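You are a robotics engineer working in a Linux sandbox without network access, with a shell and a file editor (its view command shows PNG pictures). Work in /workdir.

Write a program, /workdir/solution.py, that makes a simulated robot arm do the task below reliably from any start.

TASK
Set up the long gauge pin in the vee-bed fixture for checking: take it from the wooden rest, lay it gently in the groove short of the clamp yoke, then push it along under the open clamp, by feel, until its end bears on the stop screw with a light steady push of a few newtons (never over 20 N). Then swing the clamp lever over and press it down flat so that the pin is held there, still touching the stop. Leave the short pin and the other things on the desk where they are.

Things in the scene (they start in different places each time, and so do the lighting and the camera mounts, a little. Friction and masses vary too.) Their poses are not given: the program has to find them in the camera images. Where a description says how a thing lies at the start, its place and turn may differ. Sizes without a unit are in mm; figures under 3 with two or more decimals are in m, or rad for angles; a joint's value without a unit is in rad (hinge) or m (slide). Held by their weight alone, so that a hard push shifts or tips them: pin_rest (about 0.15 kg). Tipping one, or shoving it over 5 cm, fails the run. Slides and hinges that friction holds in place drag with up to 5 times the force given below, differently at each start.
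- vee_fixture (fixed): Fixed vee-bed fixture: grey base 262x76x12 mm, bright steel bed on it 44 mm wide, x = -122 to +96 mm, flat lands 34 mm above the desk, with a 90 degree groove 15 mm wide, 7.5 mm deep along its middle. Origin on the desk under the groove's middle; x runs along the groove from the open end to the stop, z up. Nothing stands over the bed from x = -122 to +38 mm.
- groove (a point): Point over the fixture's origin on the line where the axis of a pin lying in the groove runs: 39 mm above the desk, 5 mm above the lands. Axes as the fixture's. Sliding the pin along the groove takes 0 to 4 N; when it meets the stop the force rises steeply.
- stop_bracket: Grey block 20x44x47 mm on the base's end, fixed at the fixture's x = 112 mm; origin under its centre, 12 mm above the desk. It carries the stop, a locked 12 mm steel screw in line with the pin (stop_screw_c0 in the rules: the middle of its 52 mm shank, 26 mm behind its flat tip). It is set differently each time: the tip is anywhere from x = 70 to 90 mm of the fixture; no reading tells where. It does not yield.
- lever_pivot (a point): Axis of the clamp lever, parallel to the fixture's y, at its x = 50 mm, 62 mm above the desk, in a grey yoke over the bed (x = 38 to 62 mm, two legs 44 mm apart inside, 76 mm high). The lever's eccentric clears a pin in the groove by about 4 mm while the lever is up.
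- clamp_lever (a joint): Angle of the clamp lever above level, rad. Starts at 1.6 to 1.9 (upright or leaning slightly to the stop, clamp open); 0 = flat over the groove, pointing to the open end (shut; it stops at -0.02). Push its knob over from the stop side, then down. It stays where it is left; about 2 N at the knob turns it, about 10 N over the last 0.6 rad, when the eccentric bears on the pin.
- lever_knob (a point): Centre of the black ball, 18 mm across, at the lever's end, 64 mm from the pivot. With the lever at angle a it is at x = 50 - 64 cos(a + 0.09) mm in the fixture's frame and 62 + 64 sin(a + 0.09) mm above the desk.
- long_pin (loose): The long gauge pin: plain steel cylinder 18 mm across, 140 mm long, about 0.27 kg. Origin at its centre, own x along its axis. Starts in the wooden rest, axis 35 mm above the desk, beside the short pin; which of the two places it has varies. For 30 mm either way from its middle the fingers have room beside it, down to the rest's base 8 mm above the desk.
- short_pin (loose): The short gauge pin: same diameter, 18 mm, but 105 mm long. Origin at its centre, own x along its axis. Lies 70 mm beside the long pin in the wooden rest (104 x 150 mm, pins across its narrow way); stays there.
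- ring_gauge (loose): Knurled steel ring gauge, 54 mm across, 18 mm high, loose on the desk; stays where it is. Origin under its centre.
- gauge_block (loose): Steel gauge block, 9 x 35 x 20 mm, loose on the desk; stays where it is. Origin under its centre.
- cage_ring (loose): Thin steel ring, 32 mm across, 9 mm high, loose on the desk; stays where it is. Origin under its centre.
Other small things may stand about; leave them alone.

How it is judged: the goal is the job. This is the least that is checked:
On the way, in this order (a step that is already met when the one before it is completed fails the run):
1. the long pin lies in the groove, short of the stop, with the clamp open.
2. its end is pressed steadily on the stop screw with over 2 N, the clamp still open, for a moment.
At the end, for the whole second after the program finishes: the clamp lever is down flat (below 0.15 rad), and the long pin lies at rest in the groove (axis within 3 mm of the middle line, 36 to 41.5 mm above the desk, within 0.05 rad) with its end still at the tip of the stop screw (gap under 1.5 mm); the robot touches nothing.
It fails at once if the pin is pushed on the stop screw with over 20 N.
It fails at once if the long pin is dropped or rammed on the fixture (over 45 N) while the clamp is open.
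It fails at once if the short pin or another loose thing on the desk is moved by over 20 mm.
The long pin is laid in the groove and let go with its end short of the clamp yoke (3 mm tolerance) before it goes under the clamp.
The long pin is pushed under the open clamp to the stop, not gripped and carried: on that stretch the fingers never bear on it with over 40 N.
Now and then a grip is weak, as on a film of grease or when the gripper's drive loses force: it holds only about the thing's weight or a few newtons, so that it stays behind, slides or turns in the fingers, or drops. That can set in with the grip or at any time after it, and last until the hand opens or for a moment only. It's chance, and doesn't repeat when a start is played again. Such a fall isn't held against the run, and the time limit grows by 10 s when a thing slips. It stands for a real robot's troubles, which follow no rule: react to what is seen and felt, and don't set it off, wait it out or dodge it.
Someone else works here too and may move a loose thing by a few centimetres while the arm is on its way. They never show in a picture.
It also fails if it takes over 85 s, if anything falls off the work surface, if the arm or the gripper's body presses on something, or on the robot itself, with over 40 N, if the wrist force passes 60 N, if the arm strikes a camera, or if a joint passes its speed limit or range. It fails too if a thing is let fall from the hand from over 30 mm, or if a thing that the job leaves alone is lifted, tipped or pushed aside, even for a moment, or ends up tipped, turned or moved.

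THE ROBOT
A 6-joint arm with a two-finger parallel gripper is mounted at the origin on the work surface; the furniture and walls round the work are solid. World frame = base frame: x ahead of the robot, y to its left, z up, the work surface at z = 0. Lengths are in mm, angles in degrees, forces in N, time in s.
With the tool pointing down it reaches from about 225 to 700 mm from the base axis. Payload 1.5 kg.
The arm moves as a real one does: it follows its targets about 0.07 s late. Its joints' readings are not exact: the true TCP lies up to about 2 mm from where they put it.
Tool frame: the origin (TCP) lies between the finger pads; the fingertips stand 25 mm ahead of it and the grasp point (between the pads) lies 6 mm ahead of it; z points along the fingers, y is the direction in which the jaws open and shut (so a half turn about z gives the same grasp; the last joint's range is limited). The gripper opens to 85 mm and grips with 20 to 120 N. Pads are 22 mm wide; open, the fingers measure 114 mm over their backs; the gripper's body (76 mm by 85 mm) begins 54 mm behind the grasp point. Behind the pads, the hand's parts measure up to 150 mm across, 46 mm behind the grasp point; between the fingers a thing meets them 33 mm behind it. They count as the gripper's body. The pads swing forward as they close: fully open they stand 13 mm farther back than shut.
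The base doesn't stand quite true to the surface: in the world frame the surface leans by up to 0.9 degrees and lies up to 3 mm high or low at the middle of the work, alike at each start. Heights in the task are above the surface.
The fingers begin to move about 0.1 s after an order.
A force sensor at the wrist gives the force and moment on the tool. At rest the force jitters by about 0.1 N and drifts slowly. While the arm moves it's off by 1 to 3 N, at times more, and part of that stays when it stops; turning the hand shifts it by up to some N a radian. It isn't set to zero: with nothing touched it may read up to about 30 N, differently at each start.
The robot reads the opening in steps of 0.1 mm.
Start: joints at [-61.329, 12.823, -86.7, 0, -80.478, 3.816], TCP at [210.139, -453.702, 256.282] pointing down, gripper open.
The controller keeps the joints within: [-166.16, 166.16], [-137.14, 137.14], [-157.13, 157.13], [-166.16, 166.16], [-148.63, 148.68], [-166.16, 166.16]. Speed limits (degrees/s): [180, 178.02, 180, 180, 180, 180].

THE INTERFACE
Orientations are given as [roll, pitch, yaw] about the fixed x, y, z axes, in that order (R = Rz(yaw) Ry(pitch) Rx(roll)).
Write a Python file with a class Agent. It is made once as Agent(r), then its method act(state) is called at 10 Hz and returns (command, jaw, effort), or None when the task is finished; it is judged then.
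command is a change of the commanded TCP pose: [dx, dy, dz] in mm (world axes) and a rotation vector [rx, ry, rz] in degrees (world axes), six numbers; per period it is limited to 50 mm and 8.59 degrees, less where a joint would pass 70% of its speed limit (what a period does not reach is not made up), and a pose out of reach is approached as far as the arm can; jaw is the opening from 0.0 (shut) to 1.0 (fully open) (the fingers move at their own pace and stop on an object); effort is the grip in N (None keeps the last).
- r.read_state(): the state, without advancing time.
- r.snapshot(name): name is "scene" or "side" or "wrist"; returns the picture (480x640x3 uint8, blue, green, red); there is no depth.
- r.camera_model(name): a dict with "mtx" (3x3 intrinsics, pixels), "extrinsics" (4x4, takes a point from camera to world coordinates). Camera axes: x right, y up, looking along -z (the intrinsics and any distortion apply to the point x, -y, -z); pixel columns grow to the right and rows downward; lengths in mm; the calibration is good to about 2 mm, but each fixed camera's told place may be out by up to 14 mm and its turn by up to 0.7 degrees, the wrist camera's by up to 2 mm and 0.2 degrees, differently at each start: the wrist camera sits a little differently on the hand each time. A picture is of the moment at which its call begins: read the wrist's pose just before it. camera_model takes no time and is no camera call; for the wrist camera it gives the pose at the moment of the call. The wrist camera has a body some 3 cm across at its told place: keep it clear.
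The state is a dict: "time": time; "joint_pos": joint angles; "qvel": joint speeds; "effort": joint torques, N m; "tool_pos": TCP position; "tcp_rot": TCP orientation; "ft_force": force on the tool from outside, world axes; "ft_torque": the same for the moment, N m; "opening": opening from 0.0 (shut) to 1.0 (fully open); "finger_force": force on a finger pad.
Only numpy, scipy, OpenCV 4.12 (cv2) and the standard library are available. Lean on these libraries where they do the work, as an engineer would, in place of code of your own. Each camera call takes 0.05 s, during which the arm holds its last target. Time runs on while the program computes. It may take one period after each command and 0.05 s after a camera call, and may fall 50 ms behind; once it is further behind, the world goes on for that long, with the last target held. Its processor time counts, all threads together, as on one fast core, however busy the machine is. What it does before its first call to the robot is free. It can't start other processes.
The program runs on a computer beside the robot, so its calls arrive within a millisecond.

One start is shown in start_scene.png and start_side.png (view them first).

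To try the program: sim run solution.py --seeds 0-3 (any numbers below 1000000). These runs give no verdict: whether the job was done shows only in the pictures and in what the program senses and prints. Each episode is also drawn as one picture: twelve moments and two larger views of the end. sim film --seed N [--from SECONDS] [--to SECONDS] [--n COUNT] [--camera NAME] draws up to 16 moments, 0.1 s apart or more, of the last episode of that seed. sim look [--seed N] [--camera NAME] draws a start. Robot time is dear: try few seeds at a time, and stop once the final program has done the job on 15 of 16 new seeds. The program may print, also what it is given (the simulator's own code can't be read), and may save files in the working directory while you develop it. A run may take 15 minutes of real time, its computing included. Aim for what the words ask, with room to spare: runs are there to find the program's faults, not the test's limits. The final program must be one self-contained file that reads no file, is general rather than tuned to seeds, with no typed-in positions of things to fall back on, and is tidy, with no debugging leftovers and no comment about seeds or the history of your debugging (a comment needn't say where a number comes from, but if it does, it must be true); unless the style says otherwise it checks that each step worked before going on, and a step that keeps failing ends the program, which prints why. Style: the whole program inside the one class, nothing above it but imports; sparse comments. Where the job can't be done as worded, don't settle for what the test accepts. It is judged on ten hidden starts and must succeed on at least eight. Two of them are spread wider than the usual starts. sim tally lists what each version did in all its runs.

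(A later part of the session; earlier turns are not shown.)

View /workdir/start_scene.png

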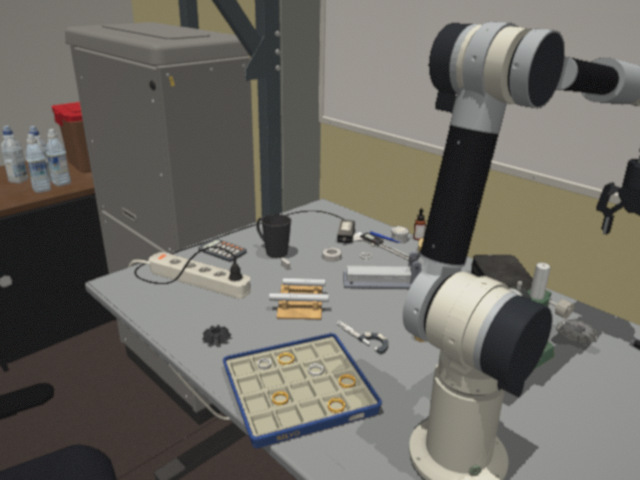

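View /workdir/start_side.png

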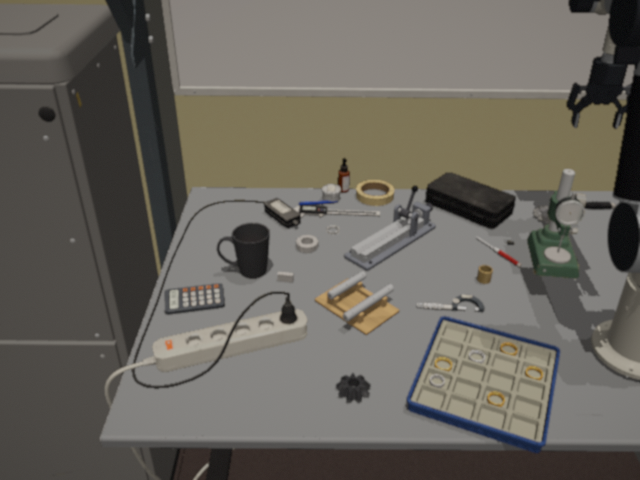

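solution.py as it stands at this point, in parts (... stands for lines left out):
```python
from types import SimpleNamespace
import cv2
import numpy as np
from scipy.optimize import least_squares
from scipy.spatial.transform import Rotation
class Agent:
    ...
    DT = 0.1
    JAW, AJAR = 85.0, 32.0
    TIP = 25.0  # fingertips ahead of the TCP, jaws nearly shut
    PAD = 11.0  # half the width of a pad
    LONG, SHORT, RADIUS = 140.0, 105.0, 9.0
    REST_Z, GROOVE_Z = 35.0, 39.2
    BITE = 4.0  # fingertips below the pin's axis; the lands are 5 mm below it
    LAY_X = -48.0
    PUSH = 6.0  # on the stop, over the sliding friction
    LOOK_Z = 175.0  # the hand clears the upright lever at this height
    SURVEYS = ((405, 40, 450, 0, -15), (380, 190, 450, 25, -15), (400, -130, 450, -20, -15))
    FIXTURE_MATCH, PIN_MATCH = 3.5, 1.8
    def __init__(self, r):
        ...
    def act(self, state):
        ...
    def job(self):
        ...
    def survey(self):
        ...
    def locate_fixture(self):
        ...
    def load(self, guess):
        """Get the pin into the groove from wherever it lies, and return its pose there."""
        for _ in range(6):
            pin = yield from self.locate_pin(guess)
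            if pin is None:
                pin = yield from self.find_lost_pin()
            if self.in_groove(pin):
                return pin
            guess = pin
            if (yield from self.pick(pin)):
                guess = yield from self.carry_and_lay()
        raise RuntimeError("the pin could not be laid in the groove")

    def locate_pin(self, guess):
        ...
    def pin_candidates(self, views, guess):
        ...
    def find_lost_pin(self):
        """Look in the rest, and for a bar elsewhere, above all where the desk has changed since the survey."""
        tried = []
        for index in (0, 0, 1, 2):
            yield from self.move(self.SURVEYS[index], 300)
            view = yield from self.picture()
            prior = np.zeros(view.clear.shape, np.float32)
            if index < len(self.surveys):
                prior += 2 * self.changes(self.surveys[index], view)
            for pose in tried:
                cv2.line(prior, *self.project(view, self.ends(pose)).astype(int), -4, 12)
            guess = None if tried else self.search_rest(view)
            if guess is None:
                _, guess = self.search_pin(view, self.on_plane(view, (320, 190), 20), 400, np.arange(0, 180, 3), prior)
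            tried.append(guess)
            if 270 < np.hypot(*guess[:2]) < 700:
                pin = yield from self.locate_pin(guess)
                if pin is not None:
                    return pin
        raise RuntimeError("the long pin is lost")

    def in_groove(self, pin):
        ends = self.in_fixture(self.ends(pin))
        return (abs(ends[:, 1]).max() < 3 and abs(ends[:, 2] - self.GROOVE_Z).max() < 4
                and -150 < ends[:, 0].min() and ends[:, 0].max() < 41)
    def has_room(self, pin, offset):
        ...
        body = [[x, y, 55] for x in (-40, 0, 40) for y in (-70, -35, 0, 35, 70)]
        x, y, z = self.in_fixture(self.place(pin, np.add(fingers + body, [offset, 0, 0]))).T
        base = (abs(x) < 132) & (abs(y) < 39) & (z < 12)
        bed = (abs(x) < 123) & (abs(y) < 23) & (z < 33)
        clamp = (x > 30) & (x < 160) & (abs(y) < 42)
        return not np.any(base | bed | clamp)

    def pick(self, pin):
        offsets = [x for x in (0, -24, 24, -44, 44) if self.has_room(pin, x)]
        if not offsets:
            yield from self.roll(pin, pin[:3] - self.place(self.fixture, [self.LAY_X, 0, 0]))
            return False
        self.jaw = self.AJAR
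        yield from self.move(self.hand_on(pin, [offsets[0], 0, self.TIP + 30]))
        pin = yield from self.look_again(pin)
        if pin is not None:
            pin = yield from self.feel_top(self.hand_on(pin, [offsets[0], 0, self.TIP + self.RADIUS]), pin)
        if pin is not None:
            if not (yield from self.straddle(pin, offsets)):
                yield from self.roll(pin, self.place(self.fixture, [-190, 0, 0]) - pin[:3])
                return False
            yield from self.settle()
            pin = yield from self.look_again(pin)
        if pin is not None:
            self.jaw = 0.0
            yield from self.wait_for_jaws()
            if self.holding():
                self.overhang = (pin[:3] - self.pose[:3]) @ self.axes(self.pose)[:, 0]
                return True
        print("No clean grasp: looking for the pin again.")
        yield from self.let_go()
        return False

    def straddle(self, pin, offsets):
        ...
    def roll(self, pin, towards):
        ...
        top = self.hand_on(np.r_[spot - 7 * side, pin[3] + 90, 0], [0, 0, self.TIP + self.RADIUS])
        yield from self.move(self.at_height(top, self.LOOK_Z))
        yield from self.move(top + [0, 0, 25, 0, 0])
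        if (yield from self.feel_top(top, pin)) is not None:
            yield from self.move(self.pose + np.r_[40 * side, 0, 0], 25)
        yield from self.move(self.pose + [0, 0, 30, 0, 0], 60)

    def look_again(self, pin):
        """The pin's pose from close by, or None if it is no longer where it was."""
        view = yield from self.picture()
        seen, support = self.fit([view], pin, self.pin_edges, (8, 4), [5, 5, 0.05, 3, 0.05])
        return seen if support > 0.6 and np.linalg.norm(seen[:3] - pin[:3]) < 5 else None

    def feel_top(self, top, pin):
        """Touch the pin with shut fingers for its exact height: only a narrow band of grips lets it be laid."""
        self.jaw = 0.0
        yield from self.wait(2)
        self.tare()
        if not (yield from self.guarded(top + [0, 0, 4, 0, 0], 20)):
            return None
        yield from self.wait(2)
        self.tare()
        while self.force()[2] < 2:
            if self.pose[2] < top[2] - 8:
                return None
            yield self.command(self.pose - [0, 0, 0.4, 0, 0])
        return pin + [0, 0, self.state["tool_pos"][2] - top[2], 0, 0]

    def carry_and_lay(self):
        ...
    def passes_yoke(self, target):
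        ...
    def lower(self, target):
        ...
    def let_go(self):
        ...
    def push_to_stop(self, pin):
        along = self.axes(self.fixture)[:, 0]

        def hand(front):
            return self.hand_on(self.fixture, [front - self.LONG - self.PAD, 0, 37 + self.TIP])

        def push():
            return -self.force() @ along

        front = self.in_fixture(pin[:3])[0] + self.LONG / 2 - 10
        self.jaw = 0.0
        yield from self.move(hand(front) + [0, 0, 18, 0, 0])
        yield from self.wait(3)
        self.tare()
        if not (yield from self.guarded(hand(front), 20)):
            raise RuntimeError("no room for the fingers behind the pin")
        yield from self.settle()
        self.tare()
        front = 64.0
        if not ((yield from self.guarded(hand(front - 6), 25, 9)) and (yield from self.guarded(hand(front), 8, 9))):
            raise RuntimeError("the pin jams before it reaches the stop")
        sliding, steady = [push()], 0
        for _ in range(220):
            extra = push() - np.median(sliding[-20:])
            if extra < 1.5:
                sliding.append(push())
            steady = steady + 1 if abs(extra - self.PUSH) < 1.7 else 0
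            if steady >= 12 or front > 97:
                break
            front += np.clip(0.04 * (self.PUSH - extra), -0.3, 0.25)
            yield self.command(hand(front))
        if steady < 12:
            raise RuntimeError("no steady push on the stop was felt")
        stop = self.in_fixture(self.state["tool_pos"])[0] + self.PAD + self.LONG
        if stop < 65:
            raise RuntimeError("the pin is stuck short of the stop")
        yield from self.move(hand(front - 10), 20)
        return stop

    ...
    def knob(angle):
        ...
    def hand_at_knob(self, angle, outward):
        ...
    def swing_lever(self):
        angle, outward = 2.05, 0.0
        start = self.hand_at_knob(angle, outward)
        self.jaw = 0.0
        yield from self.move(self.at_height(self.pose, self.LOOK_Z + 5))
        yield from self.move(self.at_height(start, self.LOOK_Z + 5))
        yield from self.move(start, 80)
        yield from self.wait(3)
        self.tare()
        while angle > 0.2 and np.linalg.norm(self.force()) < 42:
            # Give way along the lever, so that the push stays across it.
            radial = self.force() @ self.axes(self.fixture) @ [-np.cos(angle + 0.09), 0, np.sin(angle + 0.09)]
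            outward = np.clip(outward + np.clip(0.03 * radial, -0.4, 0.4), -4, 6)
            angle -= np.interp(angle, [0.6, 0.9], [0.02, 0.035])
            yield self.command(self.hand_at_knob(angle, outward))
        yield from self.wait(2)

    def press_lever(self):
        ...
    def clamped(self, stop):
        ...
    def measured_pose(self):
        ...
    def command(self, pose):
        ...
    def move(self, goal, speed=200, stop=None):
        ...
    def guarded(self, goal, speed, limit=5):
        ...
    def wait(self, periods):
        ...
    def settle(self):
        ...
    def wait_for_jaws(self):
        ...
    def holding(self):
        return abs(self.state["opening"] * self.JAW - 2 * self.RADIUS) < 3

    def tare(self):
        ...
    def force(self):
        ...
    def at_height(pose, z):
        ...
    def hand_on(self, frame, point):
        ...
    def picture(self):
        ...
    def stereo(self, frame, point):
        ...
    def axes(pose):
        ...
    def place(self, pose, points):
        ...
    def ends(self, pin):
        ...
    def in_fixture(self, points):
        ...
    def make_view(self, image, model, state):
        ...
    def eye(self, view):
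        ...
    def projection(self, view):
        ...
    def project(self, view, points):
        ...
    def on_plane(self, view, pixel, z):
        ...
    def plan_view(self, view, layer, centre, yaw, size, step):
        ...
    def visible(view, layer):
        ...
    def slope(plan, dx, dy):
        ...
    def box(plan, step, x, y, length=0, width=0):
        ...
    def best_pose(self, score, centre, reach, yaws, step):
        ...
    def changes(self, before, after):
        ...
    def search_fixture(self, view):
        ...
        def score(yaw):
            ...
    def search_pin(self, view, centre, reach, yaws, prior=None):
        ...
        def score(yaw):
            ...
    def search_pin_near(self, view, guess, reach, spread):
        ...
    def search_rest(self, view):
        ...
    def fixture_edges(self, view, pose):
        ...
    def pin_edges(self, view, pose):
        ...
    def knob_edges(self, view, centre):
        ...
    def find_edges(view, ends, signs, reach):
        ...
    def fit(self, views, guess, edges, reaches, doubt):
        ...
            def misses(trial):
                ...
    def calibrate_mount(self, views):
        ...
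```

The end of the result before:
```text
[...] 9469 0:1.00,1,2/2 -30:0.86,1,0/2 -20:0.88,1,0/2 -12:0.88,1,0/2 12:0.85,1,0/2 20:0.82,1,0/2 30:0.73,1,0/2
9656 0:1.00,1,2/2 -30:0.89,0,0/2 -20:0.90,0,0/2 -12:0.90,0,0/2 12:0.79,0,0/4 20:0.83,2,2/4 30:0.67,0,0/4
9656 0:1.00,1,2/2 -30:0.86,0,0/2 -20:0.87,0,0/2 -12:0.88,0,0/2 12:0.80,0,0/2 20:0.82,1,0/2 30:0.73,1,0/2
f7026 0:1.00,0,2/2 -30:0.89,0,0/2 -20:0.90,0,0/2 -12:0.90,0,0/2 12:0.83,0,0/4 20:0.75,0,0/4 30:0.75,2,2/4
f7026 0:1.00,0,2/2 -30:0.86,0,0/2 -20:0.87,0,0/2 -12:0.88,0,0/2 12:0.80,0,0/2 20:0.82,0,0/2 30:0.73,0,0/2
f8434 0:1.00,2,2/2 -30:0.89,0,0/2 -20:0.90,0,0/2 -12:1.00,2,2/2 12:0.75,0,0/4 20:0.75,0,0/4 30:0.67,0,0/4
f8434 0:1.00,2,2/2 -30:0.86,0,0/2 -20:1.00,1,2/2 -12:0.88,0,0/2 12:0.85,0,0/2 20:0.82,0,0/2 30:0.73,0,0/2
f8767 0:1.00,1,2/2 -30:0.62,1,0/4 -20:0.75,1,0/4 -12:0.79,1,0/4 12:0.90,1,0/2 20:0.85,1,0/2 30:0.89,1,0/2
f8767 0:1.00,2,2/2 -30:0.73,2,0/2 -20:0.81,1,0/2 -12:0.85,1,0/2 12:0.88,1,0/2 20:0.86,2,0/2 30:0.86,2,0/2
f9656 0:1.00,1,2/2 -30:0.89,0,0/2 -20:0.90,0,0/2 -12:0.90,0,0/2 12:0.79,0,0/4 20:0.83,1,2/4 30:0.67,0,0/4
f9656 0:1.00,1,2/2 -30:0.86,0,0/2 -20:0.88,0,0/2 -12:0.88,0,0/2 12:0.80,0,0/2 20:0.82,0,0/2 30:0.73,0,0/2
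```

```bash
cd /workdir; python3 - <<'E'
s=open('solution.py').read()
def sub(a,b,new):
    global s
    i=s.index(a); j=s.index(b,i); s=s[:i]+new+s[j:]
def rep(a,b):
    global s
    assert a in s,a
    s=s.replace(a,b)
sub("        for _ in range(6):\n            pin = yield","        raise RuntimeError(\"the pin could not be laid",'''        missed = None
        for _ in range(7):
            pin = yield from self.locate_pin(guess)
            if pin is None:
                pin = yield from self.find_lost_pin()
            if self.in_groove(pin):
                return pin
            unmoved = missed is not None and np.linalg.norm(pin[:3] - missed[:3]) < 6
            if (yield from self.pick(pin, unmoved)):
                guess, missed = (yield from self.carry_and_lay()), None
            else:
                guess = missed = pin
''')
rep("def pick(self, pin):","def pick(self, pin, unmoved):")
rep("self.look_again(pin)","self.look_again(pin, unmoved)")
sub("        if pin is not None:\n            if not (yield from self.straddle","        if pin is not None:\n            self.jaw = 0.0",'''        if pin is not None:
            room = yield from self.straddle(pin, offsets)
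            yield from self.settle()
            pin = yield from self.look_again(pin, unmoved)
            if pin is not None and not room:
                yield from self.roll(pin, self.place(self.fixture, [-190, 0, 0]) - pin[:3])
                return False
''')
sub("    def look_again","    def feel_top",'''    def look_again(self, pin, unmoved):
        """The pin's pose from close by, or None if it is no longer where it was."""
        view = yield from self.picture()
        seen, support = self.fit([view], pin, self.pin_edges, (8, 4), [5, 5, 0.05, 3, 0.05])
        if support < 0.55 or np.linalg.norm(seen[:3] - pin[:3]) > 5:
            return None
        # Only its ends tell whether it has been shifted lengthwise; they can be too faint in deep shadow.
        ends = self.project(view, self.pin_edges(view, seen)[0][-4:])
        spot, _, good, visible = self.find_edges(view, ends, np.zeros(4), 4)
        agree = good & (np.linalg.norm(spot - ends.mean(1), axis=1) < 3)
        return seen if unmoved or agree[visible].all() else None

''')
rep('return abs(self.state["opening"] * self.JAW - 2 * self.RADIUS) < 3','return 11 < self.state["opening"] * self.JAW < 22')
rep('''        yield from self.wait(3)
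        state, model''','''        yield from self.wait(3)
        if np.linalg.norm(self.state["tool_pos"] - self.pose[:3]) > 6:  # the target was out of reach
            self.pose = self.measured_pose()
        state, model''')
rep('''        yield from self.move(start, 80)
        yield from self.wait(3)
''','''        yield from self.move(start, 80)
        yield from self.settle()
''')
open('solution.py','w').write(s)
E
cat solution.py; awk 'length>120' solution.py
```

```bash
cd /workdir; cat >> x2.py <<'E'
class Agent(Agent):
    def act(s,st):
        if not hasattr(s,'side0'): s.side0=s.r.snapshot('side')
        r=super().act(st)
        if r is None: cv2.imwrite('d/side_%d.png'%s.tag,np.hstack([s.side0,s.r.snapshot('side')]))
        return r
E
cat solution.py x2.py > dev.py; sim run dev.py --seeds 11-16 | grep -v "fit 1\|maxF\|straddle -> True\|picture"
```

```text
from types import SimpleNamespace

import cv2
import numpy as np
from scipy.optimize import least_squares
from scipy.spatial.transform import Rotation


class Agent:
    """Lays the long pin in the vee bed, pushes it to the stop and shuts the clamp.

    Poses are (x, y, z, yaw, pitch[, roll]) in mm and degrees; a hand at pitch 0 points straight down.
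    The steps are generators that yield one command per control period.
    """

    DT = 0.1
    JAW, AJAR = 85.0, 32.0
    TIP = 25.0  # fingertips ahead of the TCP, jaws nearly shut
    PAD = 11.0  # half the width of a pad
    LONG, SHORT, RADIUS = 140.0, 105.0, 9.0
    REST_Z, GROOVE_Z = 35.0, 39.2
    BITE = 4.0  # fingertips below the pin's axis; the lands are 5 mm below it
    LAY_X = -48.0
    PUSH = 6.0  # on the stop, over the sliding friction
    LOOK_Z = 175.0  # the hand clears the upright lever at this height
    SURVEYS = ((405, 40, 450, 0, -15), (380, 190, 450, 25, -15), (400, -130, 450, -20, -15))
    FIXTURE_MATCH, PIN_MATCH = 3.5, 1.8

    def __init__(self, r):
        cv2.setNumThreads(1)
        self.r = r
        self.state = self.pose = self.fixture = None
        self.jaw, self.effort = self.JAW, 50.0
        self.overhang = 0.0  # from the hand to the middle of the held pin
        self.zero = np.zeros(3)
        self.mount_error = np.zeros(3)
        self.surveys = []
        self.steps = self.job()

    def act(self, state):
        self.state = state
        try:
            return next(self.steps, None)
        except RuntimeError as error:
            print(f"Giving up at {state['time']:.1f} s: {error}")
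            return None

    # ------------------------------------------------------------------ the job

    def job(self):
        self.pose = self.measured_pose()
        pin = yield from self.survey()
        yield from self.locate_fixture()
        pin = yield from self.load(pin)
        stop = yield from self.push_to_stop(pin)
        for _ in range(2):
            yield from self.swing_lever()
            yield from self.press_lever()
            if (yield from self.clamped(stop)):
                print(f"Done at {self.state['time']:.1f} s: the pin is clamped against the stop.")
                return
        raise RuntimeError("the lever does not go down flat")

    def survey(self):
        yield from self.move(self.pose + [0, 0, 130, 0, 0], 300)
        pin = None
        for pose in self.SURVEYS:
            yield from self.move(pose, 300)
            view = yield from self.picture()
            self.surveys.append(view)
            if self.fixture is None:
                match, fixture = self.search_fixture(view)
                self.fixture = fixture if match > self.FIXTURE_MATCH else None
            if pin is None:
                pin = self.search_rest(view)
            if pin is not None and self.fixture is not None:
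                return pin
        raise RuntimeError("the fixture or the long pin in its rest is not in sight")

    def locate_fixture(self):
        for _ in range(2):
            views = yield from self.stereo(self.fixture, self.place(self.fixture, [-55, 0, 34]))
            self.calibrate_mount(self.surveys + views)
            rough, _ = self.fit(views, self.fixture, self.fixture_edges, (10, 6), [20, 20, 10, 10, 1, 1])
            # The ends of bed and base look alike, so try several starts along the groove.
            self.fixture, support = max(
                (self.fit(views, np.r_[self.place(rough, [x, 0, 0]), rough[3:]], self.fixture_edges, (4, 2.5),
                          [20, 20, 10, 10, 1, 1]) for x in (0, -4, 4, -8, 8)), key=lambda f: f[1])
            if support > 0.5:
                return
        raise RuntimeError("the fixture's edges do not match its drawing")

    def load(self, guess):
        """Get the pin into the groove from wherever it lies, and return its pose there."""
        missed = None
        for _ in range(7):
            pin = yield from self.locate_pin(guess)
            if pin is None:
                pin = yield from self.find_lost_pin()
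            if self.in_groove(pin):
                return pin
            unmoved = missed is not None and np.linalg.norm(pin[:3] - missed[:3]) < 6
            if (yield from self.pick(pin, unmoved)):
                guess, missed = (yield from self.carry_and_lay()), None
            else:
                guess = missed = pin
        raise RuntimeError("the pin could not be laid in the groove")

    def locate_pin(self, guess):
        views = yield from self.stereo(guess, guess[:3])
        best = (0.75, None)
        for candidate in self.pin_candidates(views, guess):
            pin, support = self.fit(views, candidate, self.pin_edges, (8, 4, 2.5), [10, 10, 10, 5, 10])
            if support > best[0] and 0 < self.in_fixture(pin[:3])[2] < 90 and any(
                    self.search_pin_near(view, pin, 4, 0)[0] > self.PIN_MATCH for view in views):
                best = (support, pin)
                if support > 0.85:
                    break
        pin = best[1]
        if pin is None:
            return None
        # Stereo judges a small slope or gap poorly: a pin close to the desk or the base lies flat on it.
        x, y, z = self.in_fixture(pin[:3])
        gap = z - self.RADIUS - (12 if abs(x) < 131 and abs(y) < 38 else 0)
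        if gap < 4:
            level = np.r_[pin[:2], pin[2] - gap, pin[3], 0]
            return self.fit(views, level, self.pin_edges, (4, 3), [10, 10, 0.05, 5, 0.01])[0]
        if abs(pin[4]) < 4:
            return self.fit(views, np.r_[pin[:4], 0], self.pin_edges, (3,), [10, 10, 10, 5, 0.01])[0]
        return pin

    def pin_candidates(self, views, guess):
        yield guess
        pixels = [self.project(view, self.ends(self.search_pin_near(view, guess, 70, 45)[1])).T for view in views]
        points = cv2.triangulatePoints(*map(self.projection, views), *pixels)
        tail, head = (points[:3] / points[3]).T
        x, y, z = head - tail
        yield np.r_[(tail + head) / 2, np.degrees([np.arctan2(y, x), np.arctan2(-z, np.hypot(x, y))])]
        for z in (9, 25, 41):
            for view in views:
                level = np.r_[self.on_plane(view, self.project(view, guess[:3]), z), guess[3:]]
                match, pose = self.search_pin_near(view, level, 70, 45)
                if match > self.PIN_MATCH:
                    yield pose

    def find_lost_pin(self):
        """Look in the rest, and for a bar elsewhere, above all where the desk has changed since the survey."""
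        tried = []
        for index in (0, 0, 1, 2):
            yield from self.move(self.SURVEYS[index], 300)
            view = yield from self.picture()
            prior = np.zeros(view.clear.shape, np.float32)
            if index < len(self.surveys):
                prior += 2 * self.changes(self.surveys[index], view)
            for pose in tried:
                cv2.line(prior, *self.project(view, self.ends(pose)).astype(int), -4, 12)
            guess = None if tried else self.search_rest(view)
            if guess is None:
                _, guess = self.search_pin(view, self.on_plane(view, (320, 190), 20), 400, np.arange(0, 180, 3), prior)
            tried.append(guess)
            if 270 < np.hypot(*guess[:2]) < 700:
                pin = yield from self.locate_pin(guess)
                if pin is not None:
                    return pin
        raise RuntimeError("the long pin is lost")

    def in_groove(self, pin):
        ends = self.in_fixture(self.ends(pin))
        return (abs(ends[:, 1]).max() < 3 and abs(ends[:, 2] - self.GROOVE_Z).max() < 4
                and -150 < ends[:, 0].min() and ends[:, 0].max() < 41)

    def has_room(self, pin, offset):
        """Whether the hand would clear the fixture when gripping this far from the pin's middle."""
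        fingers = [[x, y, -self.BITE] for x in (-13, 0, 13) for y in (-25, -18, -10, 10, 18, 25)]
        body = [[x, y, 55] for x in (-40, 0, 40) for y in (-70, -35, 0, 35, 70)]
        x, y, z = self.in_fixture(self.place(pin, np.add(fingers + body, [offset, 0, 0]))).T
        base = (abs(x) < 132) & (abs(y) < 39) & (z < 12)
        bed = (abs(x) < 123) & (abs(y) < 23) & (z < 33)
        clamp = (x > 30) & (x < 160) & (abs(y) < 42)
        return not np.any(base | bed | clamp)

    def pick(self, pin, unmoved):
        offsets = [x for x in (0, -24, 24, -44, 44) if self.has_room(pin, x)]
        if not offsets:
            yield from self.roll(pin, pin[:3] - self.place(self.fixture, [self.LAY_X, 0, 0]))
            return False
        self.jaw = self.AJAR
        yield from self.move(self.hand_on(pin, [offsets[0], 0, self.TIP + 30]))
        pin = yield from self.look_again(pin, unmoved)
        if pin is not None:
            pin = yield from self.feel_top(self.hand_on(pin, [offsets[0], 0, self.TIP + self.RADIUS]), pin)
        if pin is not None:
            room = yield from self.straddle(pin, offsets)
            yield from self.settle()
            pin = yield from self.look_again(pin, unmoved)
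            if pin is not None and not room:
                yield from self.roll(pin, self.place(self.fixture, [-190, 0, 0]) - pin[:3])
                return False
        if pin is not None:
            self.jaw = 0.0
            yield from self.wait_for_jaws()
            if self.holding():
                self.overhang = (pin[:3] - self.pose[:3]) @ self.axes(self.pose)[:, 0]
                return True
        print("No clean grasp: looking for the pin again.")
        yield from self.let_go()
        return False

    def straddle(self, pin, offsets):
        """Lower the fingers either side of the pin, at the first place where nothing is in their way."""
        for offset in offsets:
            above = self.hand_on(pin, [offset, 0, self.TIP + self.RADIUS + 6])
            yield from self.move(self.at_height(self.pose, max(above[2], self.pose[2] + 4)), 40)
            self.jaw = self.AJAR
            yield from self.move(above, 60)
            self.tare()
            if (yield from self.guarded(self.hand_on(pin, [offset, 0, self.TIP - self.BITE]), 12)):
                return True
        yield from self.move(self.pose + [0, 0, 20, 0, 0], 40)
        return False

    def roll(self, pin, towards):
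        """Roll a pin that has fallen hard against something away from it, under the fingertips."""
        print("No room to grasp the pin: rolling it clear.")
        side = self.axes(pin)[:, 1] * np.sign(self.axes(pin)[:, 1] @ towards)
        spot = min(self.place(pin, [[-20, 0, 0], [20, 0, 0]]), key=lambda p: self.in_fixture(p)[0])
        x, y, _ = self.in_fixture(spot)
        if x > -45 and abs(y) < 110:
            raise RuntimeError("the pin has fallen too near the clamp to be reached")
        top = self.hand_on(np.r_[spot - 7 * side, pin[3] + 90, 0], [0, 0, self.TIP + self.RADIUS])
        yield from self.move(self.at_height(top, self.LOOK_Z))
        yield from self.move(top + [0, 0, 25, 0, 0])
        if (yield from self.feel_top(top, pin)) is not None:
            yield from self.move(self.pose + np.r_[40 * side, 0, 0], 25)
        yield from self.move(self.pose + [0, 0, 30, 0, 0], 60)

    def look_again(self, pin, unmoved):
        """The pin's pose from close by, or None if it is no longer where it was."""
        view = yield from self.picture()
        seen, support = self.fit([view], pin, self.pin_edges, (8, 4), [5, 5, 0.05, 3, 0.05])
        if support < 0.55 or np.linalg.norm(seen[:3] - pin[:3]) > 5:
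            return None
        # Only its ends tell whether it has been shifted lengthwise; they can be too faint in deep shadow.
        ends = self.project(view, self.pin_edges(view, seen)[0][-4:])
        spot, _, good, visible = self.find_edges(view, ends, np.zeros(4), 4)
        agree = good & (np.linalg.norm(spot - ends.mean(1), axis=1) < 3)
        return seen if unmoved or agree[visible].all() else None

    def feel_top(self, top, pin):
        """Touch the pin with shut fingers for its exact height: only a narrow band of grips lets it be laid."""
        self.jaw = 0.0
        yield from self.wait(2)
        self.tare()
        if not (yield from self.guarded(top + [0, 0, 4, 0, 0], 20)):
            return None
        yield from self.wait(2)
        self.tare()
        while self.force()[2] < 2:
            if self.pose[2] < top[2] - 8:
                return None
            yield self.command(self.pose - [0, 0, 0.4, 0, 0])
        return pin + [0, 0, self.state["tool_pos"][2] - top[2], 0, 0]

    def carry_and_lay(self):
        """Returns where the pin should be now, whether it was laid or slipped out on the way."""
        target = self.hand_on(self.fixture, [self.LAY_X, 0, self.GROOVE_Z + self.TIP - self.BITE])
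        target[:3] = self.place(target, [-self.overhang, 0, 0])
        # The last stretch runs along the groove.
        entry = target - np.r_[75 * self.axes(self.fixture)[:, 0], 0, 0]
        z = self.LOOK_Z + 10 if self.passes_yoke(entry) else max(target[2], self.pose[2]) + 20
        for pose, speed in ((self.pose + [0, 0, 5, 0, 0], 10), (self.at_height(self.pose, z), 50),
                            (self.at_height(entry, z), 150), (self.at_height(target, z), 120),
                            (target + [0, 0, 5, 0, 0], 50)):
            if not (yield from self.move(pose, speed, lambda: not self.holding())):
                print("The pin slipped out of the fingers.")
                break
        else:
            yield from self.settle()
            yield from self.lower(target)
        centre = self.place(self.pose, [self.overhang, 0, 0])
        guess = np.r_[centre[:2], self.fixture[2] + self.GROOVE_Z, self.pose[3], 0]
        yield from self.let_go()
        return guess

    def passes_yoke(self, target):
        outline = [[x + self.overhang, 0, 0] for x in (-75, -35, 0, 35, 75)]
        outline += [[x, y, 0] for x in (-40, 40) for y in (-60, 60)]
        points = self.in_fixture(np.vstack([self.place(pose, outline) for pose in np.linspace(self.pose, target, 30)]))
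        return np.any((points[:, 0] > 31) & (points[:, 0] < 180) & (abs(points[:, 1]) < 60))

    def lower(self, target):
        self.tare()
        across = self.axes(self.fixture)[:, 1]
        while self.pose[2] > target[2] - 4 and self.holding():
            force = self.force()
            # A pin that has tilted in the fingers touches early and has to be pressed level.
            if force[2] > (2.6 if self.pose[2] < target[2] + 2 else 14):
                return
            side = force @ across
            shift = across * np.clip(0.1 * side, -0.3, 0.3) * (abs(side) > 0.8)
            fall = 0.5 if self.pose[2] > target[2] + 2.5 else 0.25
            yield self.command(self.pose + np.r_[shift - [0, 0, fall], 0, 0])

    def let_go(self):
        self.jaw = self.AJAR
        yield from self.wait_for_jaws()
        yield from self.move(self.pose + [0, 0, 40, 0, 0], 120)

    def push_to_stop(self, pin):
        along = self.axes(self.fixture)[:, 0]
< truncated lines 311-475 >
...""
        bearing = np.degrees(np.arctan2(frame[1], frame[0]))
        yaw = np.clip(self.pose[3], bearing - 50, bearing + 50)
        half_turns = round((yaw - frame[3]) / 180)
        return np.r_[self.place(frame, point), frame[3] + 180 * half_turns, frame[4] * (-1) ** half_turns]

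    def picture(self):
        yield from self.wait(3)
        if np.linalg.norm(self.state["tool_pos"] - self.pose[:3]) > 6:  # the target was out of reach
            self.pose = self.measured_pose()
        state, model = self.r.read_state(), self.r.camera_model("wrist")
        return self.make_view(self.r.snapshot("wrist"), model, state)

    def stereo(self, frame, point):
        """Two pictures of a point, from either side of the frame's x axis."""
        self.jaw = self.JAW
        if self.pose[2] < self.LOOK_Z - 1:
            yield from self.move(self.at_height(self.pose, self.LOOK_Z))
        above = np.r_[point[:2], self.LOOK_Z, self.hand_on(np.r_[point, frame[3], 0], [0, 0, 0])[3], 0]
        poses = [np.r_[self.place(above, [-32, 10 + side, 0]), above[3:]] for side in (-45, 45)]
        views = []
        for pose in sorted(poses, key=lambda p: np.linalg.norm(p[:2] - self.pose[:2])):
            yield from self.move(pose)
            views.append((yield from self.picture()))
        return views

    # ------------------------------------------------------------------ geometry

    @staticmethod
    def axes(pose):
        return Rotation.from_euler("ZYX"[:len(pose) - 3], pose[3:], degrees=True).as_matrix()

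    def place(self, pose, points):
        return pose[:3] + np.asarray(points, float) @ self.axes(pose).T

    def ends(self, pin):
        return self.place(pin, [[-self.LONG / 2, 0, 0], [self.LONG / 2, 0, 0]])

    def in_fixture(self, points):
        return (points - self.fixture[:3]) @ self.axes(self.fixture)

    def make_view(self, image, model, state):
        soft = cv2.GaussianBlur(image.astype(np.float32), (0, 0), 0.7) + 8
        logs = np.log(soft)
        clear = np.zeros(image.shape[:2], np.uint8)  # what the fingers do not hide
        clear[2:275, 2:-2] = 1
        gap = max(int(121 * state["opening"]) - 10, 0)
        clear[2:425, 349 - gap:349 + gap] = 1
        if state["opening"] > 0.97:
            clear[2:300, 2:-2] = 1
        # Tones: log brightness, and a red-blue ratio that shadows leave alone.
        return SimpleNamespace(
            image=image, soft=soft, clear=clear, K=np.array(model["mtx"]), told=np.array(model["extrinsics"]),
            tones=np.dstack([logs.mean(2), logs[..., 2] - logs[..., 0]]), tcp=np.array(state["tool_pos"]),
            hand=Rotation.from_euler("xyz", state["tcp_rot"], degrees=True).as_matrix())

    def eye(self, view):
        return view.told[:3, 3] + view.hand @ self.mount_error

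    def projection(self, view):
        return view.K @ np.diag([1, -1, -1]) @ view.told[:3, :3].T @ np.c_[np.eye(3), -self.eye(view)]

    def project(self, view, points):
        P = self.projection(view)
        q = points @ P[:, :3].T + P[:, 3]
        return q[..., :2] / q[..., 2:]

    def on_plane(self, view, pixel, z):
        q = np.linalg.solve(self.projection(view) @ [[1, 0, 0], [0, 1, 0], [0, 0, z], [0, 0, 1]], [*pixel, 1])
        return np.r_[q[:2] / q[2], z]

    # ------------------------------------------------------------------ coarse search

    def plan_view(self, view, layer, centre, yaw, size, step):
        """A layer of a view redrawn from straight above, with its rows along yaw."""
        u, v, _ = step * self.axes([0, 0, 0, yaw, 0]).T
        corner = centre - (u + v) * (size // 2)
        H = self.projection(view) @ np.r_[np.c_[u, v, corner], [[0, 0, 1]]]
        return cv2.warpPerspective(layer, H, (size, size), flags=cv2.INTER_LINEAR | cv2.WARP_INVERSE_MAP,
                                   borderValue=np.nan)

    @staticmethod
    def visible(view, layer):
        return np.where(view.clear, layer, np.nan).astype(np.float32)

    @staticmethod
    def slope(plan, dx, dy):
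        return np.clip(cv2.patchNaNs(cv2.Sobel(plan, cv2.CV_32F, dx, dy, scale=2.5), 0), -1, 1)

    @staticmethod
    def box(plan, step, x, y, length=0, width=0):
        """At each place, the mean of the plan over a box centred (x, y) mm from it."""
        if length or width:
            plan = cv2.blur(plan, (int(length / step) | 1, int(width / step) | 1), borderType=cv2.BORDER_CONSTANT)
        return np.roll(plan, (-round(y / step), -round(x / step)), (0, 1))

    def best_pose(self, score, centre, reach, yaws, step):
        found = []
        for yaw in yaws:
            plan = score(yaw)
            near = cv2.circle(np.zeros(plan.shape, np.uint8), (len(plan) // 2,) * 2, int(reach / step), 1, -1)
            _, match, _, cell = cv2.minMaxLoc(plan, near)
            offset = np.r_[(np.array(cell) - len(plan) // 2) * step, 0]
            found.append((match, np.r_[self.place(np.r_[centre, yaw, 0], offset), yaw, 0]))
        return max(found, key=lambda f: f[0])

    def changes(self, before, after):
        desk = [self.projection(view) @ [[1, 0, 0], [0, 1, 0], [0, 0, 10], [0, 0, 1]] for view in (before, after)]
        old = cv2.warpPerspective(before.tones, desk[1] @ np.linalg.inv(desk[0]), after.clear.shape[::-1],
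                                  borderMode=cv2.BORDER_REPLICATE)
        near = np.ones((3, 3))
        change = np.maximum(after.tones - cv2.dilate(old, near), cv2.erode(old, near) - after.tones).max(2)
        return cv2.dilate((cv2.medianBlur(change, 3) > 0.04).astype(np.uint8), near)

    def search_fixture(self, view):
        step, size = 2.5, 340
        grey = self.visible(view, view.tones[..., 0])
        dark = self.visible(view, grey < np.nanmedian(grey) - 0.9)
        centre = self.on_plane(view, (320, 190), 0)

        def score(yaw):
            bed, base, knob = (self.plan_view(view, layer, centre + [0, 0, z], yaw, size, step)
                               for layer, z in ((grey, 34), (grey, 12), (dark, 124)))
            lands = self.box(self.slope(bed, 0, 1), step, -45, 0, 150)
            rims = abs(self.box(self.slope(base, 0, 1), step, -20, 0, 220))
            total = sum(sign * self.box(lands, step, 0, y) for y, sign in ((-22, 1), (-7.5, -1), (7.5, 1), (22, -1)))
            total += 0.5 * (self.box(rims, step, 0, -38) + self.box(rims, step, 0, 38))
            total += 0.7 * self.box(self.slope(bed, 1, 0), step, -122, 0, 0, 40)
            return total + cv2.dilate(self.box(cv2.patchNaNs(knob, 0), step, 66, 0, 12, 12), np.ones((1, 9)))

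        _, pose = self.best_pose(score, centre, 330, np.arange(0, 360, 4), step)
        match, pose = self.best_pose(score, centre, 330, pose[3] + np.arange(-3, 4), step)
        return match, np.r_[pose, 0]

    def search_pin(self, view, centre, reach, yaws, prior=None):
        """Best match of the long pin, level at the height of centre: a bar brightest along its middle."""
        step = 1.5
        size = int(2 * (reach + 100) / step)
        tones = [self.visible(view, view.tones[..., k]) for k in (0, 1)]

        def score(yaw):
            plans = [self.plan_view(view, tone, centre, yaw, size, step) for tone in tones]
            shade, hue = (self.box(self.slope(plan, 0, 1), step, 0, 0, 12) for plan in plans)
            rim = np.maximum(abs(shade), abs(hue))
            bar = 2 * np.minimum(self.box(shade, step, 0, -3.5, 0, 3), -self.box(shade, step, 0, 3.5, 0, 3))
            bar += np.minimum(self.box(rim, step, 0, -9), self.box(rim, step, 0, 9))
            end = np.maximum(*(abs(self.box(self.slope(plan, 1, 0), step, 0, 0, 0, 12)) for plan in plans))
            end, stub = self.box(end, step, 0, 0, 4), self.box(bar, step, 0, 0, 16)
            long, short = (self.box(bar, step, 0, 0, length) + 0.25 * sum(
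                self.box(stub, step, side * (length / 2 - 10), 0) + self.box(end, step, side * length / 2, 0)
                - self.box(stub, step, side * (length / 2 + 12), 0).clip(0) for side in (-1, 1))
                for length in (self.LONG, self.SHORT))
            total = long - 2 * (cv2.dilate(short, np.ones((1, int(44 / step) | 1))) - long).clip(0)
            tint = self.box(abs(cv2.patchNaNs(plans[1], 0)), step, 0, 0, self.LONG, 10)
            total -= 10 * (tint - 0.12).clip(0)
            if prior is not None:
                plan = cv2.patchNaNs(self.plan_view(view, prior, centre, yaw, size, step), 0)
                total += self.box(plan, step, 0, 0, self.LONG, 12)
            return total

        return self.best_pose(score, centre, reach, yaws, step)

    def search_pin_near(self, view, guess, reach, spread):
        _, pose = self.search_pin(view, guess[:3], reach, guess[3] + np.arange(-spread, spread + 1, 3))
        return self.search_pin(view, pose[:3], 5, pose[3] + np.arange(-3, 4))

    def search_rest(self, view):
        """The long pin where it lies on the wooden rest, or None."""
        hue, saturation, _ = cv2.split(cv2.cvtColor(view.image, cv2.COLOR_BGR2HSV))
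        wood = ((hue > 10) & (hue < 24) & (saturation > 85)).astype(np.uint8) * view.clear
        wood = cv2.morphologyEx(cv2.morphologyEx(wood, cv2.MORPH_OPEN, np.ones((3, 3))),
                                cv2.MORPH_CLOSE, np.ones((19, 19)))
        found = [(self.PIN_MATCH + 0.5, None)]
        for contour in cv2.findContours(wood, cv2.RETR_EXTERNAL, cv2.CHAIN_APPROX_SIMPLE)[0]:
            outline = np.float32([self.on_plane(view, p, 8)[:2] for p in cv2.convexHull(contour)[:, 0]])
            centre, sides, yaw = cv2.minAreaRect(outline)
            if 80 < min(sides) < 130 and 120 < max(sides) < 190:
                guess = np.r_[centre, self.REST_Z, yaw + 90 * (sides[0] > sides[1]), 0]
                found.append(self.search_pin_near(view, guess, 60, 12))
        return max(found, key=lambda f: f[0])[1]

    # ------------------------------------------------------------------ fine fit

    def fixture_edges(self, view, pose):
        """Straight pieces (start, end) and their contrast: +1 is brighter on the right, 0 either way."""
        pieces = [([x, y, z], [x + 19, y, z], sign) for x in range(-119, 20, 19)
                  for y, z, sign in ((-22, 34, -1), (-7.5, 34, 1), (7.5, 34, -1), (22, 34, 1))]
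        pieces += [([-122, y, 34], [-122, y + 6, 34], 1) for y in (-21, -15, 9, 15)]
        pieces += [([-130.5, y, 11], [-130.5, y + 15, 11], 0) for y in (-30, -7.5, 15)]
        return self.place(pose, [p[:2] for p in pieces]), np.array([p[2] for p in pieces])

    def pin_edges(self, view, pose):
        axis = self.axes(pose)[:, 0]
        side = np.cross(axis, pose[:3] - self.eye(view))
        side /= np.linalg.norm(side)
        top = np.cross(axis, side)
        pieces = [[x * axis + y * side, (x + 13) * axis + y * side] for x in range(-65, 65, 13) for y in (-9, 9)]
        for x in (-70, 70):
            # The outline of an end is its upper rim, or its lower rim where its face is seen.
            facing = np.sign(x * axis @ (self.eye(view) - pose[:3] - x * axis))
            pieces += [[x * axis - 8 * facing * top + y * side for y in (-4, 4)]] * 2
        return pose[:3] + np.array(pieces), np.zeros(len(pieces))

    def knob_edges(self, view, centre):
        sight = (centre - self.eye(view)) / np.linalg.norm(centre - self.eye(view))
        side = np.cross(sight, self.axes(self.fixture)[:, 0])
        side /= np.linalg.norm(side)
        turn = np.radians(np.arange(-135, 136, 22.5))[:, None]  # leaves out where the lever joins it
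        rim = centre + 9 * (np.cos(turn) * np.cross(sight, side) + np.sin(turn) * side)
        return np.stack([rim[:-1], rim[1:]], 1), np.ones(len(rim) - 1)

    @staticmethod
    def find_edges(view, ends, signs, reach):
        """For each piece in the picture: the nearest strong edge, its normal, and whether there is one."""
        along = ends[:, 1] - ends[:, 0]
        normal = along[:, ::-1] * [-1, 1] / np.linalg.norm(along, axis=1, keepdims=True)
        offsets = np.arange(-reach - 1, reach + 1.1, 0.25)
        grid = (ends[:, None, None, 0] + np.linspace(0, 1, 12)[:, None, None] * along[:, None, None]
                + offsets[:, None] * normal[:, None, None])
        maps = grid.reshape(-1, len(offsets), 2).astype(np.float32)
        seen = cv2.remap(view.clear, maps, None, cv2.INTER_NEAREST).reshape(len(ends), -1).all(1)
        strips = cv2.remap(view.soft, maps, None, cv2.INTER_LINEAR, borderMode=cv2.BORDER_REPLICATE)
        strips = strips.reshape(*grid.shape[:3], 3)
        strips /= strips.mean(2, keepdims=True)
        slope = np.median(strips[:, :, 4:] - strips[:, :, :-4], axis=1)
        shade, hue, offsets = slope.mean(2), slope[..., 2] - slope[..., 0], offsets[2:-2]
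        strength = np.where(signs[:, None] == 0, np.hypot(shade, 2.5 * hue), signs[:, None] * shade)
        peaks = np.zeros(strength.shape, bool)
        peaks[:, 1:-1] = (strength[:, 1:-1] >= strength[:, :-2]) & (strength[:, 1:-1] > strength[:, 2:])
        merit = peaks * np.sqrt(strength.clip(0)) * np.exp(-0.5 * (offsets / reach) ** 2)
        good = seen & (merit.max(1) > 0.11)
        return ends.mean(1) + offsets[merit.argmax(1), None] * normal, normal, good, seen

    def fit(self, views, guess, edges, reaches, doubt):
        """Fit a pose to edges in the views. Also returns the share of the visible pieces that agree."""
        pose = guess
        for reach in reaches:
            found = []
            for view in views:
                pieces, signs = edges(view, pose)
                found.append(self.find_edges(view, self.project(view, pieces), signs, reach))

            def misses(trial):
                return np.concatenate([
                    ((self.project(view, edges(view, trial)[0].mean(1)) - spot) * normal).sum(1)[good]
                    for view, (spot, normal, good, _) in zip(views, found)])

            pose = pose + least_squares(lambda d: np.r_[misses(pose + d), 0.5 * (pose + d - guess) / doubt], 0 * pose,
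                                        x_scale="jac", loss="soft_l1", f_scale=0.4, ftol=1e-3, max_nfev=30).x
        return pose, (abs(misses(pose)) < 1.2).sum() / max(sum(f[3].sum() for f in found), 12)

    def calibrate_mount(self, views):
        """Find how far the camera is off its told place from the outline of the open finger pads."""
        view = views[-1]
        pads = SimpleNamespace(**vars(view))
        pads.soft, pads.clear = np.max([v.soft for v in views], 0), np.ones_like(view.clear)
        pieces = [[[x, y, 12], [x + 3, y, 12]] for x in (-4.5, -1.5, 1.5) for y in (-42.9, 42.9)]
        pieces += [[[self.PAD, y, 10], [self.PAD, y + 1, 10]] for y in (-44.5, 43.5)]
        points = view.tcp + np.array(pieces) @ view.hand.T
        signs = np.array([1, -1] * 3 + [-1, -1])
        shift, support = self.fit([pads], np.zeros(3), lambda _, s: (points - view.hand @ s, signs), (10, 5, 3), 3)
        if support >= 0.5:
            self.mount_error = self.mount_error + shift
```

```text
seed 11: ran (59.06 s, 1.31 s of it while the program computed)
  peaks (forces smoothed over 0.04 s; joint_speed as a share of its limit): {'wrist_N': 24.26, 'joint_speed': 0.44}
  printed:
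    tag 7844
      0.0-  2.6 survey -> [503.07 243.39  35.    72.43   0.  ] [-303.57 -192.88   35.  ]
      2.6-  5.9 locate_fixture -> None 
      5.9-  8.8 locate_pin -> [502.27 240.74  31.96  73.23  -0.  ] [-299.42 -196.13   31.34]
      9.4-  9.7 look_again -> [501.92 239.3   31.95  73.24  -0.  ] [-297.94 -196.     31.34]
      9.7- 12.1 feel_top -> [501.92 239.3   32.96  73.24  -0.  ] [-297.94 -195.99   32.35]
     15.0- 15.3 look_again -> [501.87 239.06  32.96  73.11   0.  ] [-297.7  -195.97   32.35]
      8.8- 15.7 pick -> True 
     20.9- 22.5 lower -> None 
     15.7- 23.4 carry_and_lay -> [608.68 -59.82  40.73  71.58   0.  ] [-47.91  -0.11  39.01]
     23.4- 25.6 locate_pin -> [610.1  -57.21  39.59  71.74  -0.  ] [-50.84   0.4   37.85]
     25.6- 39.9 push_to_stop -> 76.79773392624105 
     39.9- 49.1 swing_lever -> None 
     49.1- 55.5 press_lever -> None 
         fit 2 [ 592.55 -110.38   40.91  251.8     0.26] 0.88
         fit 2 [598.17 -92.    68.53] 1.0
     55.5- 57.7 clamped -> True 
    Done at 57.7 s: the pin is clamped against the stop.
seed 12: ran (58.48 s, 0.43 s of it while the program computed)
  peaks (forces smoothed over 0.04 s; joint_speed as a share of its limit): {'wrist_N': 16.81, 'joint_speed': 0.53}
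  printed:
    tag 9037
      0.0-  2.6 survey -> [625.11 110.44  35.    65.78   0.  ] [-231.99   90.05   35.  ]
      2.6-  5.7 locate_fixture -> None 
      5.7-  8.0 locate_pin -> [621.47 107.03  33.02  65.5   -0.  ] [-226.08   85.65   31.72]
      8.5-  8.8 look_again -> [621.78 106.67  33.02  65.31   0.  ] [-225.81   86.03   31.72]
      8.8- 11.0 feel_top -> [621.78 106.67  34.89  65.31   0.  ] [-225.81   86.04   33.59]
     13.9- 14.2 look_again -> [621.59 105.97  34.89  65.36   0.  ] [-225.08   86.01   33.59]
      8.0- 14.6 pick -> True 
     18.8- 20.3 lower -> None 
     14.6- 21.2 carry_and_lay -> [497.91 -47.31  39.8   77.05   0.  ] [-47.99  -0.14  39.17]
     21.2- 23.4 locate_pin -> [498.3  -46.52  39.86  77.04   0.  ] [-48.85   0.06  39.23]
     23.4- 40.4 push_to_stop -> 85.50246801433677 
     40.4- 49.5 swing_lever -> None 
     49.5- 54.9 press_lever -> None 
         fit 2 [ 484.66 -107.94   39.84  257.17    0.06] 0.83
         fit 2 [490.59 -80.62  67.62] 1.0
     54.9- 57.1 clamped -> True 
    Done at 57.1 s: the pin is clamped against the stop.
seed 13: ran (56.08 s, 0.43 s of it while the program computed)
  peaks (forces smoothed over 0.04 s; joint_speed as a share of its limit): {'wrist_N': 18.89, 'joint_speed': 0.49}
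  printed:
    tag 9742
      0.0-  2.6 survey -> [511.93 301.67  35.    73.52   0.  ] [-356.63 -140.11   35.  ]
      2.6-  5.8 locate_fixture -> None 
      5.8-  8.8 locate_pin -> [509.06 296.67  31.66  74.26  -0.  ] [-348.   -140.72   28.99]
      9.4-  9.7 look_again -> [508.91 294.87  31.66  74.34   0.  ] [-346.21 -140.56   29.  ]
      9.7- 12.1 feel_top -> [508.91 294.87  32.53  74.34   0.  ] [-346.22 -140.55   29.87]
     15.0- 15.3 look_again -> [508.89 294.55  32.53  74.24   0.  ] [-345.89 -140.51   29.87]
      8.8- 15.7 pick -> True 
     20.8- 22.3 lower -> None 
     15.7- 23.2 carry_and_lay -> [596.33 -23.13  40.08  80.19   0.  ] [-47.83  -0.14  38.83]
     23.2- 25.4 locate_pin -> [597.02 -19.63  40.02  80.22  -0.  ] [-51.41  -0.06  38.74]
     25.4- 37.5 push_to_stop -> 73.02432533410848 
     37.5- 46.7 swing_lever -> None 
     46.7- 52.5 press_lever -> None 
         fit 2 [588.76 -71.02  39.96 260.77   0.53] 0.75
         fit 2 [590.74 -56.31  68.29] 1.0
     52.5- 54.7 clamped -> True 
    Done at 54.7 s: the pin is clamped against the stop.
seed 14: ran (61.57 s, 2.22 s of it while the program computed)
  peaks (forces smoothed over 0.04 s; joint_speed as a share of its limit): {'wrist_N': 36.19, 'joint_speed': 0.47}
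  printed:
    tag 10213
      0.0-  2.6 survey -> [495.41 243.67  35.    96.73   0.  ] [-288.2   -42.05   35.  ]
      2.6-  5.8 locate_fixture -> None 
      5.8-  8.3 locate_pin -> [493.52 235.77  31.2   95.41   0.  ] [-281.71  -46.9    30.44]
      9.2-  9.5 look_again -> [494.25 235.25  31.2   95.45   0.  ] [-281.03  -46.3    30.45]
      9.5- 11.6 feel_top -> [494.25 235.25  32.98  95.45   0.  ] [-281.03  -46.31   32.23]
     14.5- 14.8 look_again -> [494.55 235.27  32.98  95.39   0.  ] [-280.99  -46.02   32.23]
      8.3- 15.3 pick -> True 
     19.7- 20.2 lower -> None 
     15.3- 21.1 carry_and_lay -> [589.26  17.61  39.87 -77.54   0.  ] [-48.02  -0.53  39.24]
     21.1- 23.2 locate_pin -> [590.25  18.13  34.7  -77.26   0.  ] [-48.32   0.58  34.08]
    No room to grasp the pin: rolling it clear.
     26.0- 27.4 feel_top -> None 
     23.2- 28.0 roll -> None 
     23.2- 28.0 pick -> False 
     28.0- 31.1 locate_pin -> [590.03  17.82  36.84 -77.53  -0.  ] [-48.06   0.28  36.22]
     31.1- 43.4 push_to_stop -> 72.94080239096103 
     43.4- 52.6 swing_lever -> None 
     52.6- 58.0 press_lever -> None 
         fit 2 [601.39 -33.76  40.28 282.23  -0.05] 0.82
         fit 2 [597.27 -15.46  67.85] 1.0
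     58.0- 60.2 clamped -> True 
    Done at 60.2 s: the pin is clamped against the stop.
seed 15: ran (55.76 s, 0.41 s of it while the program computed)
  peaks (forces smoothed over 0.04 s; joint_speed as a share of its limit): {'wrist_N': 9.86, 'joint_speed': 0.46}
  printed:
    tag 10226
      0.0-  2.6 survey -> [574.35  94.49  35.    59.58   0.  ] [-218.97  -79.07   35.  ]
      2.6-  5.9 locate_fixture -> None 
      5.9-  8.1 locate_pin -> [573.44  91.04  33.75  59.38  -0.  ] [-217.73  -79.42   32.92]
      8.7-  9.0 look_again -> [573.27  89.91  33.75  59.31  -0.  ] [-216.59  -79.24   32.91]
      9.0- 11.4 feel_top -> [573.27  89.91  34.78  59.31  -0.  ] [-216.59  -79.23   33.95]
     14.3- 14.6 look_again -> [573.33  89.59  34.78  59.17  -0.  ] [-216.31  -79.07   33.94]
      8.1- 15.0 pick -> True 
     19.2- 20.7 lower -> None 
     15.0- 21.6 carry_and_lay -> [596.85 -94.86  40.95  72.1    0.  ] [-48.01   0.06  39.23]
     21.6- 23.8 locate_pin -> [597.8  -92.37  40.4   72.1   -0.  ] [-50.67   0.19  38.68]
     23.8- 38.4 push_to_stop -> 79.30011102575295 
     38.4- 47.6 swing_lever -> None 
     47.6- 52.2 press_lever -> None 
         fit 2 [ 580.18 -148.31   40.88  252.27   -0.03] 0.83
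         fit 2 [ 586.67 -127.2    68.68] 1.0
     52.2- 54.4 clamped -> True 
    Done at 54.4 s: the pin is clamped against the stop.
seed 16: ran (61.23 s, 1.48 s of it while the program computed)
  peaks (forces smoothed over 0.04 s; joint_speed as a share of its limit): {'wrist_N': 19.01, 'joint_speed': 0.53}
  printed:
    tag 10382
      0.0-  2.6 survey -> [573.26 103.61  35.    76.73   0.  ] [-244.17  -23.31   35.  ]
      2.6-  5.8 locate_fixture -> None 
      5.8-  8.1 locate_pin -> [572.15 100.49  33.6   76.5   -0.  ] [-240.49  -27.02   31.03]
      8.8-  9.1 look_again -> [572.09 100.01  33.6   76.38   0.  ] [-240.    -27.02   31.04]
      9.1- 11.4 feel_top -> [572.09 100.01  34.69  76.38   0.  ] [-240.    -27.     32.12]
     14.3- 14.6 look_again -> [572.07  99.85  34.68  76.24   0.  ] [-239.84  -27.     32.12]
      8.1- 15.1 pick -> True 
     19.2- 21.0 lower -> None 
     15.1- 21.9 carry_and_lay -> [576.39 -93.91  41.    83.44   0.  ] [-47.88  -0.43  38.95]
     21.9- 24.0 locate_pin -> [576.94 -91.87  37.86  83.46  -0.  ] [-49.96  -0.17  35.8 ]
     24.0- 43.0 push_to_stop -> 87.44716357411028 
     43.0- 52.1 swing_lever -> None 
     52.1- 57.7 press_lever -> None 
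         fit 2 [ 569.96 -157.59   40.22  263.51    0.33] 0.67
         fit 2 [ 573.07 -127.35   69.12] 1.0
     57.7- 59.8 clamped -> True 
    Done at 59.8 s: the pin is clamped against the stop.
6 run
```

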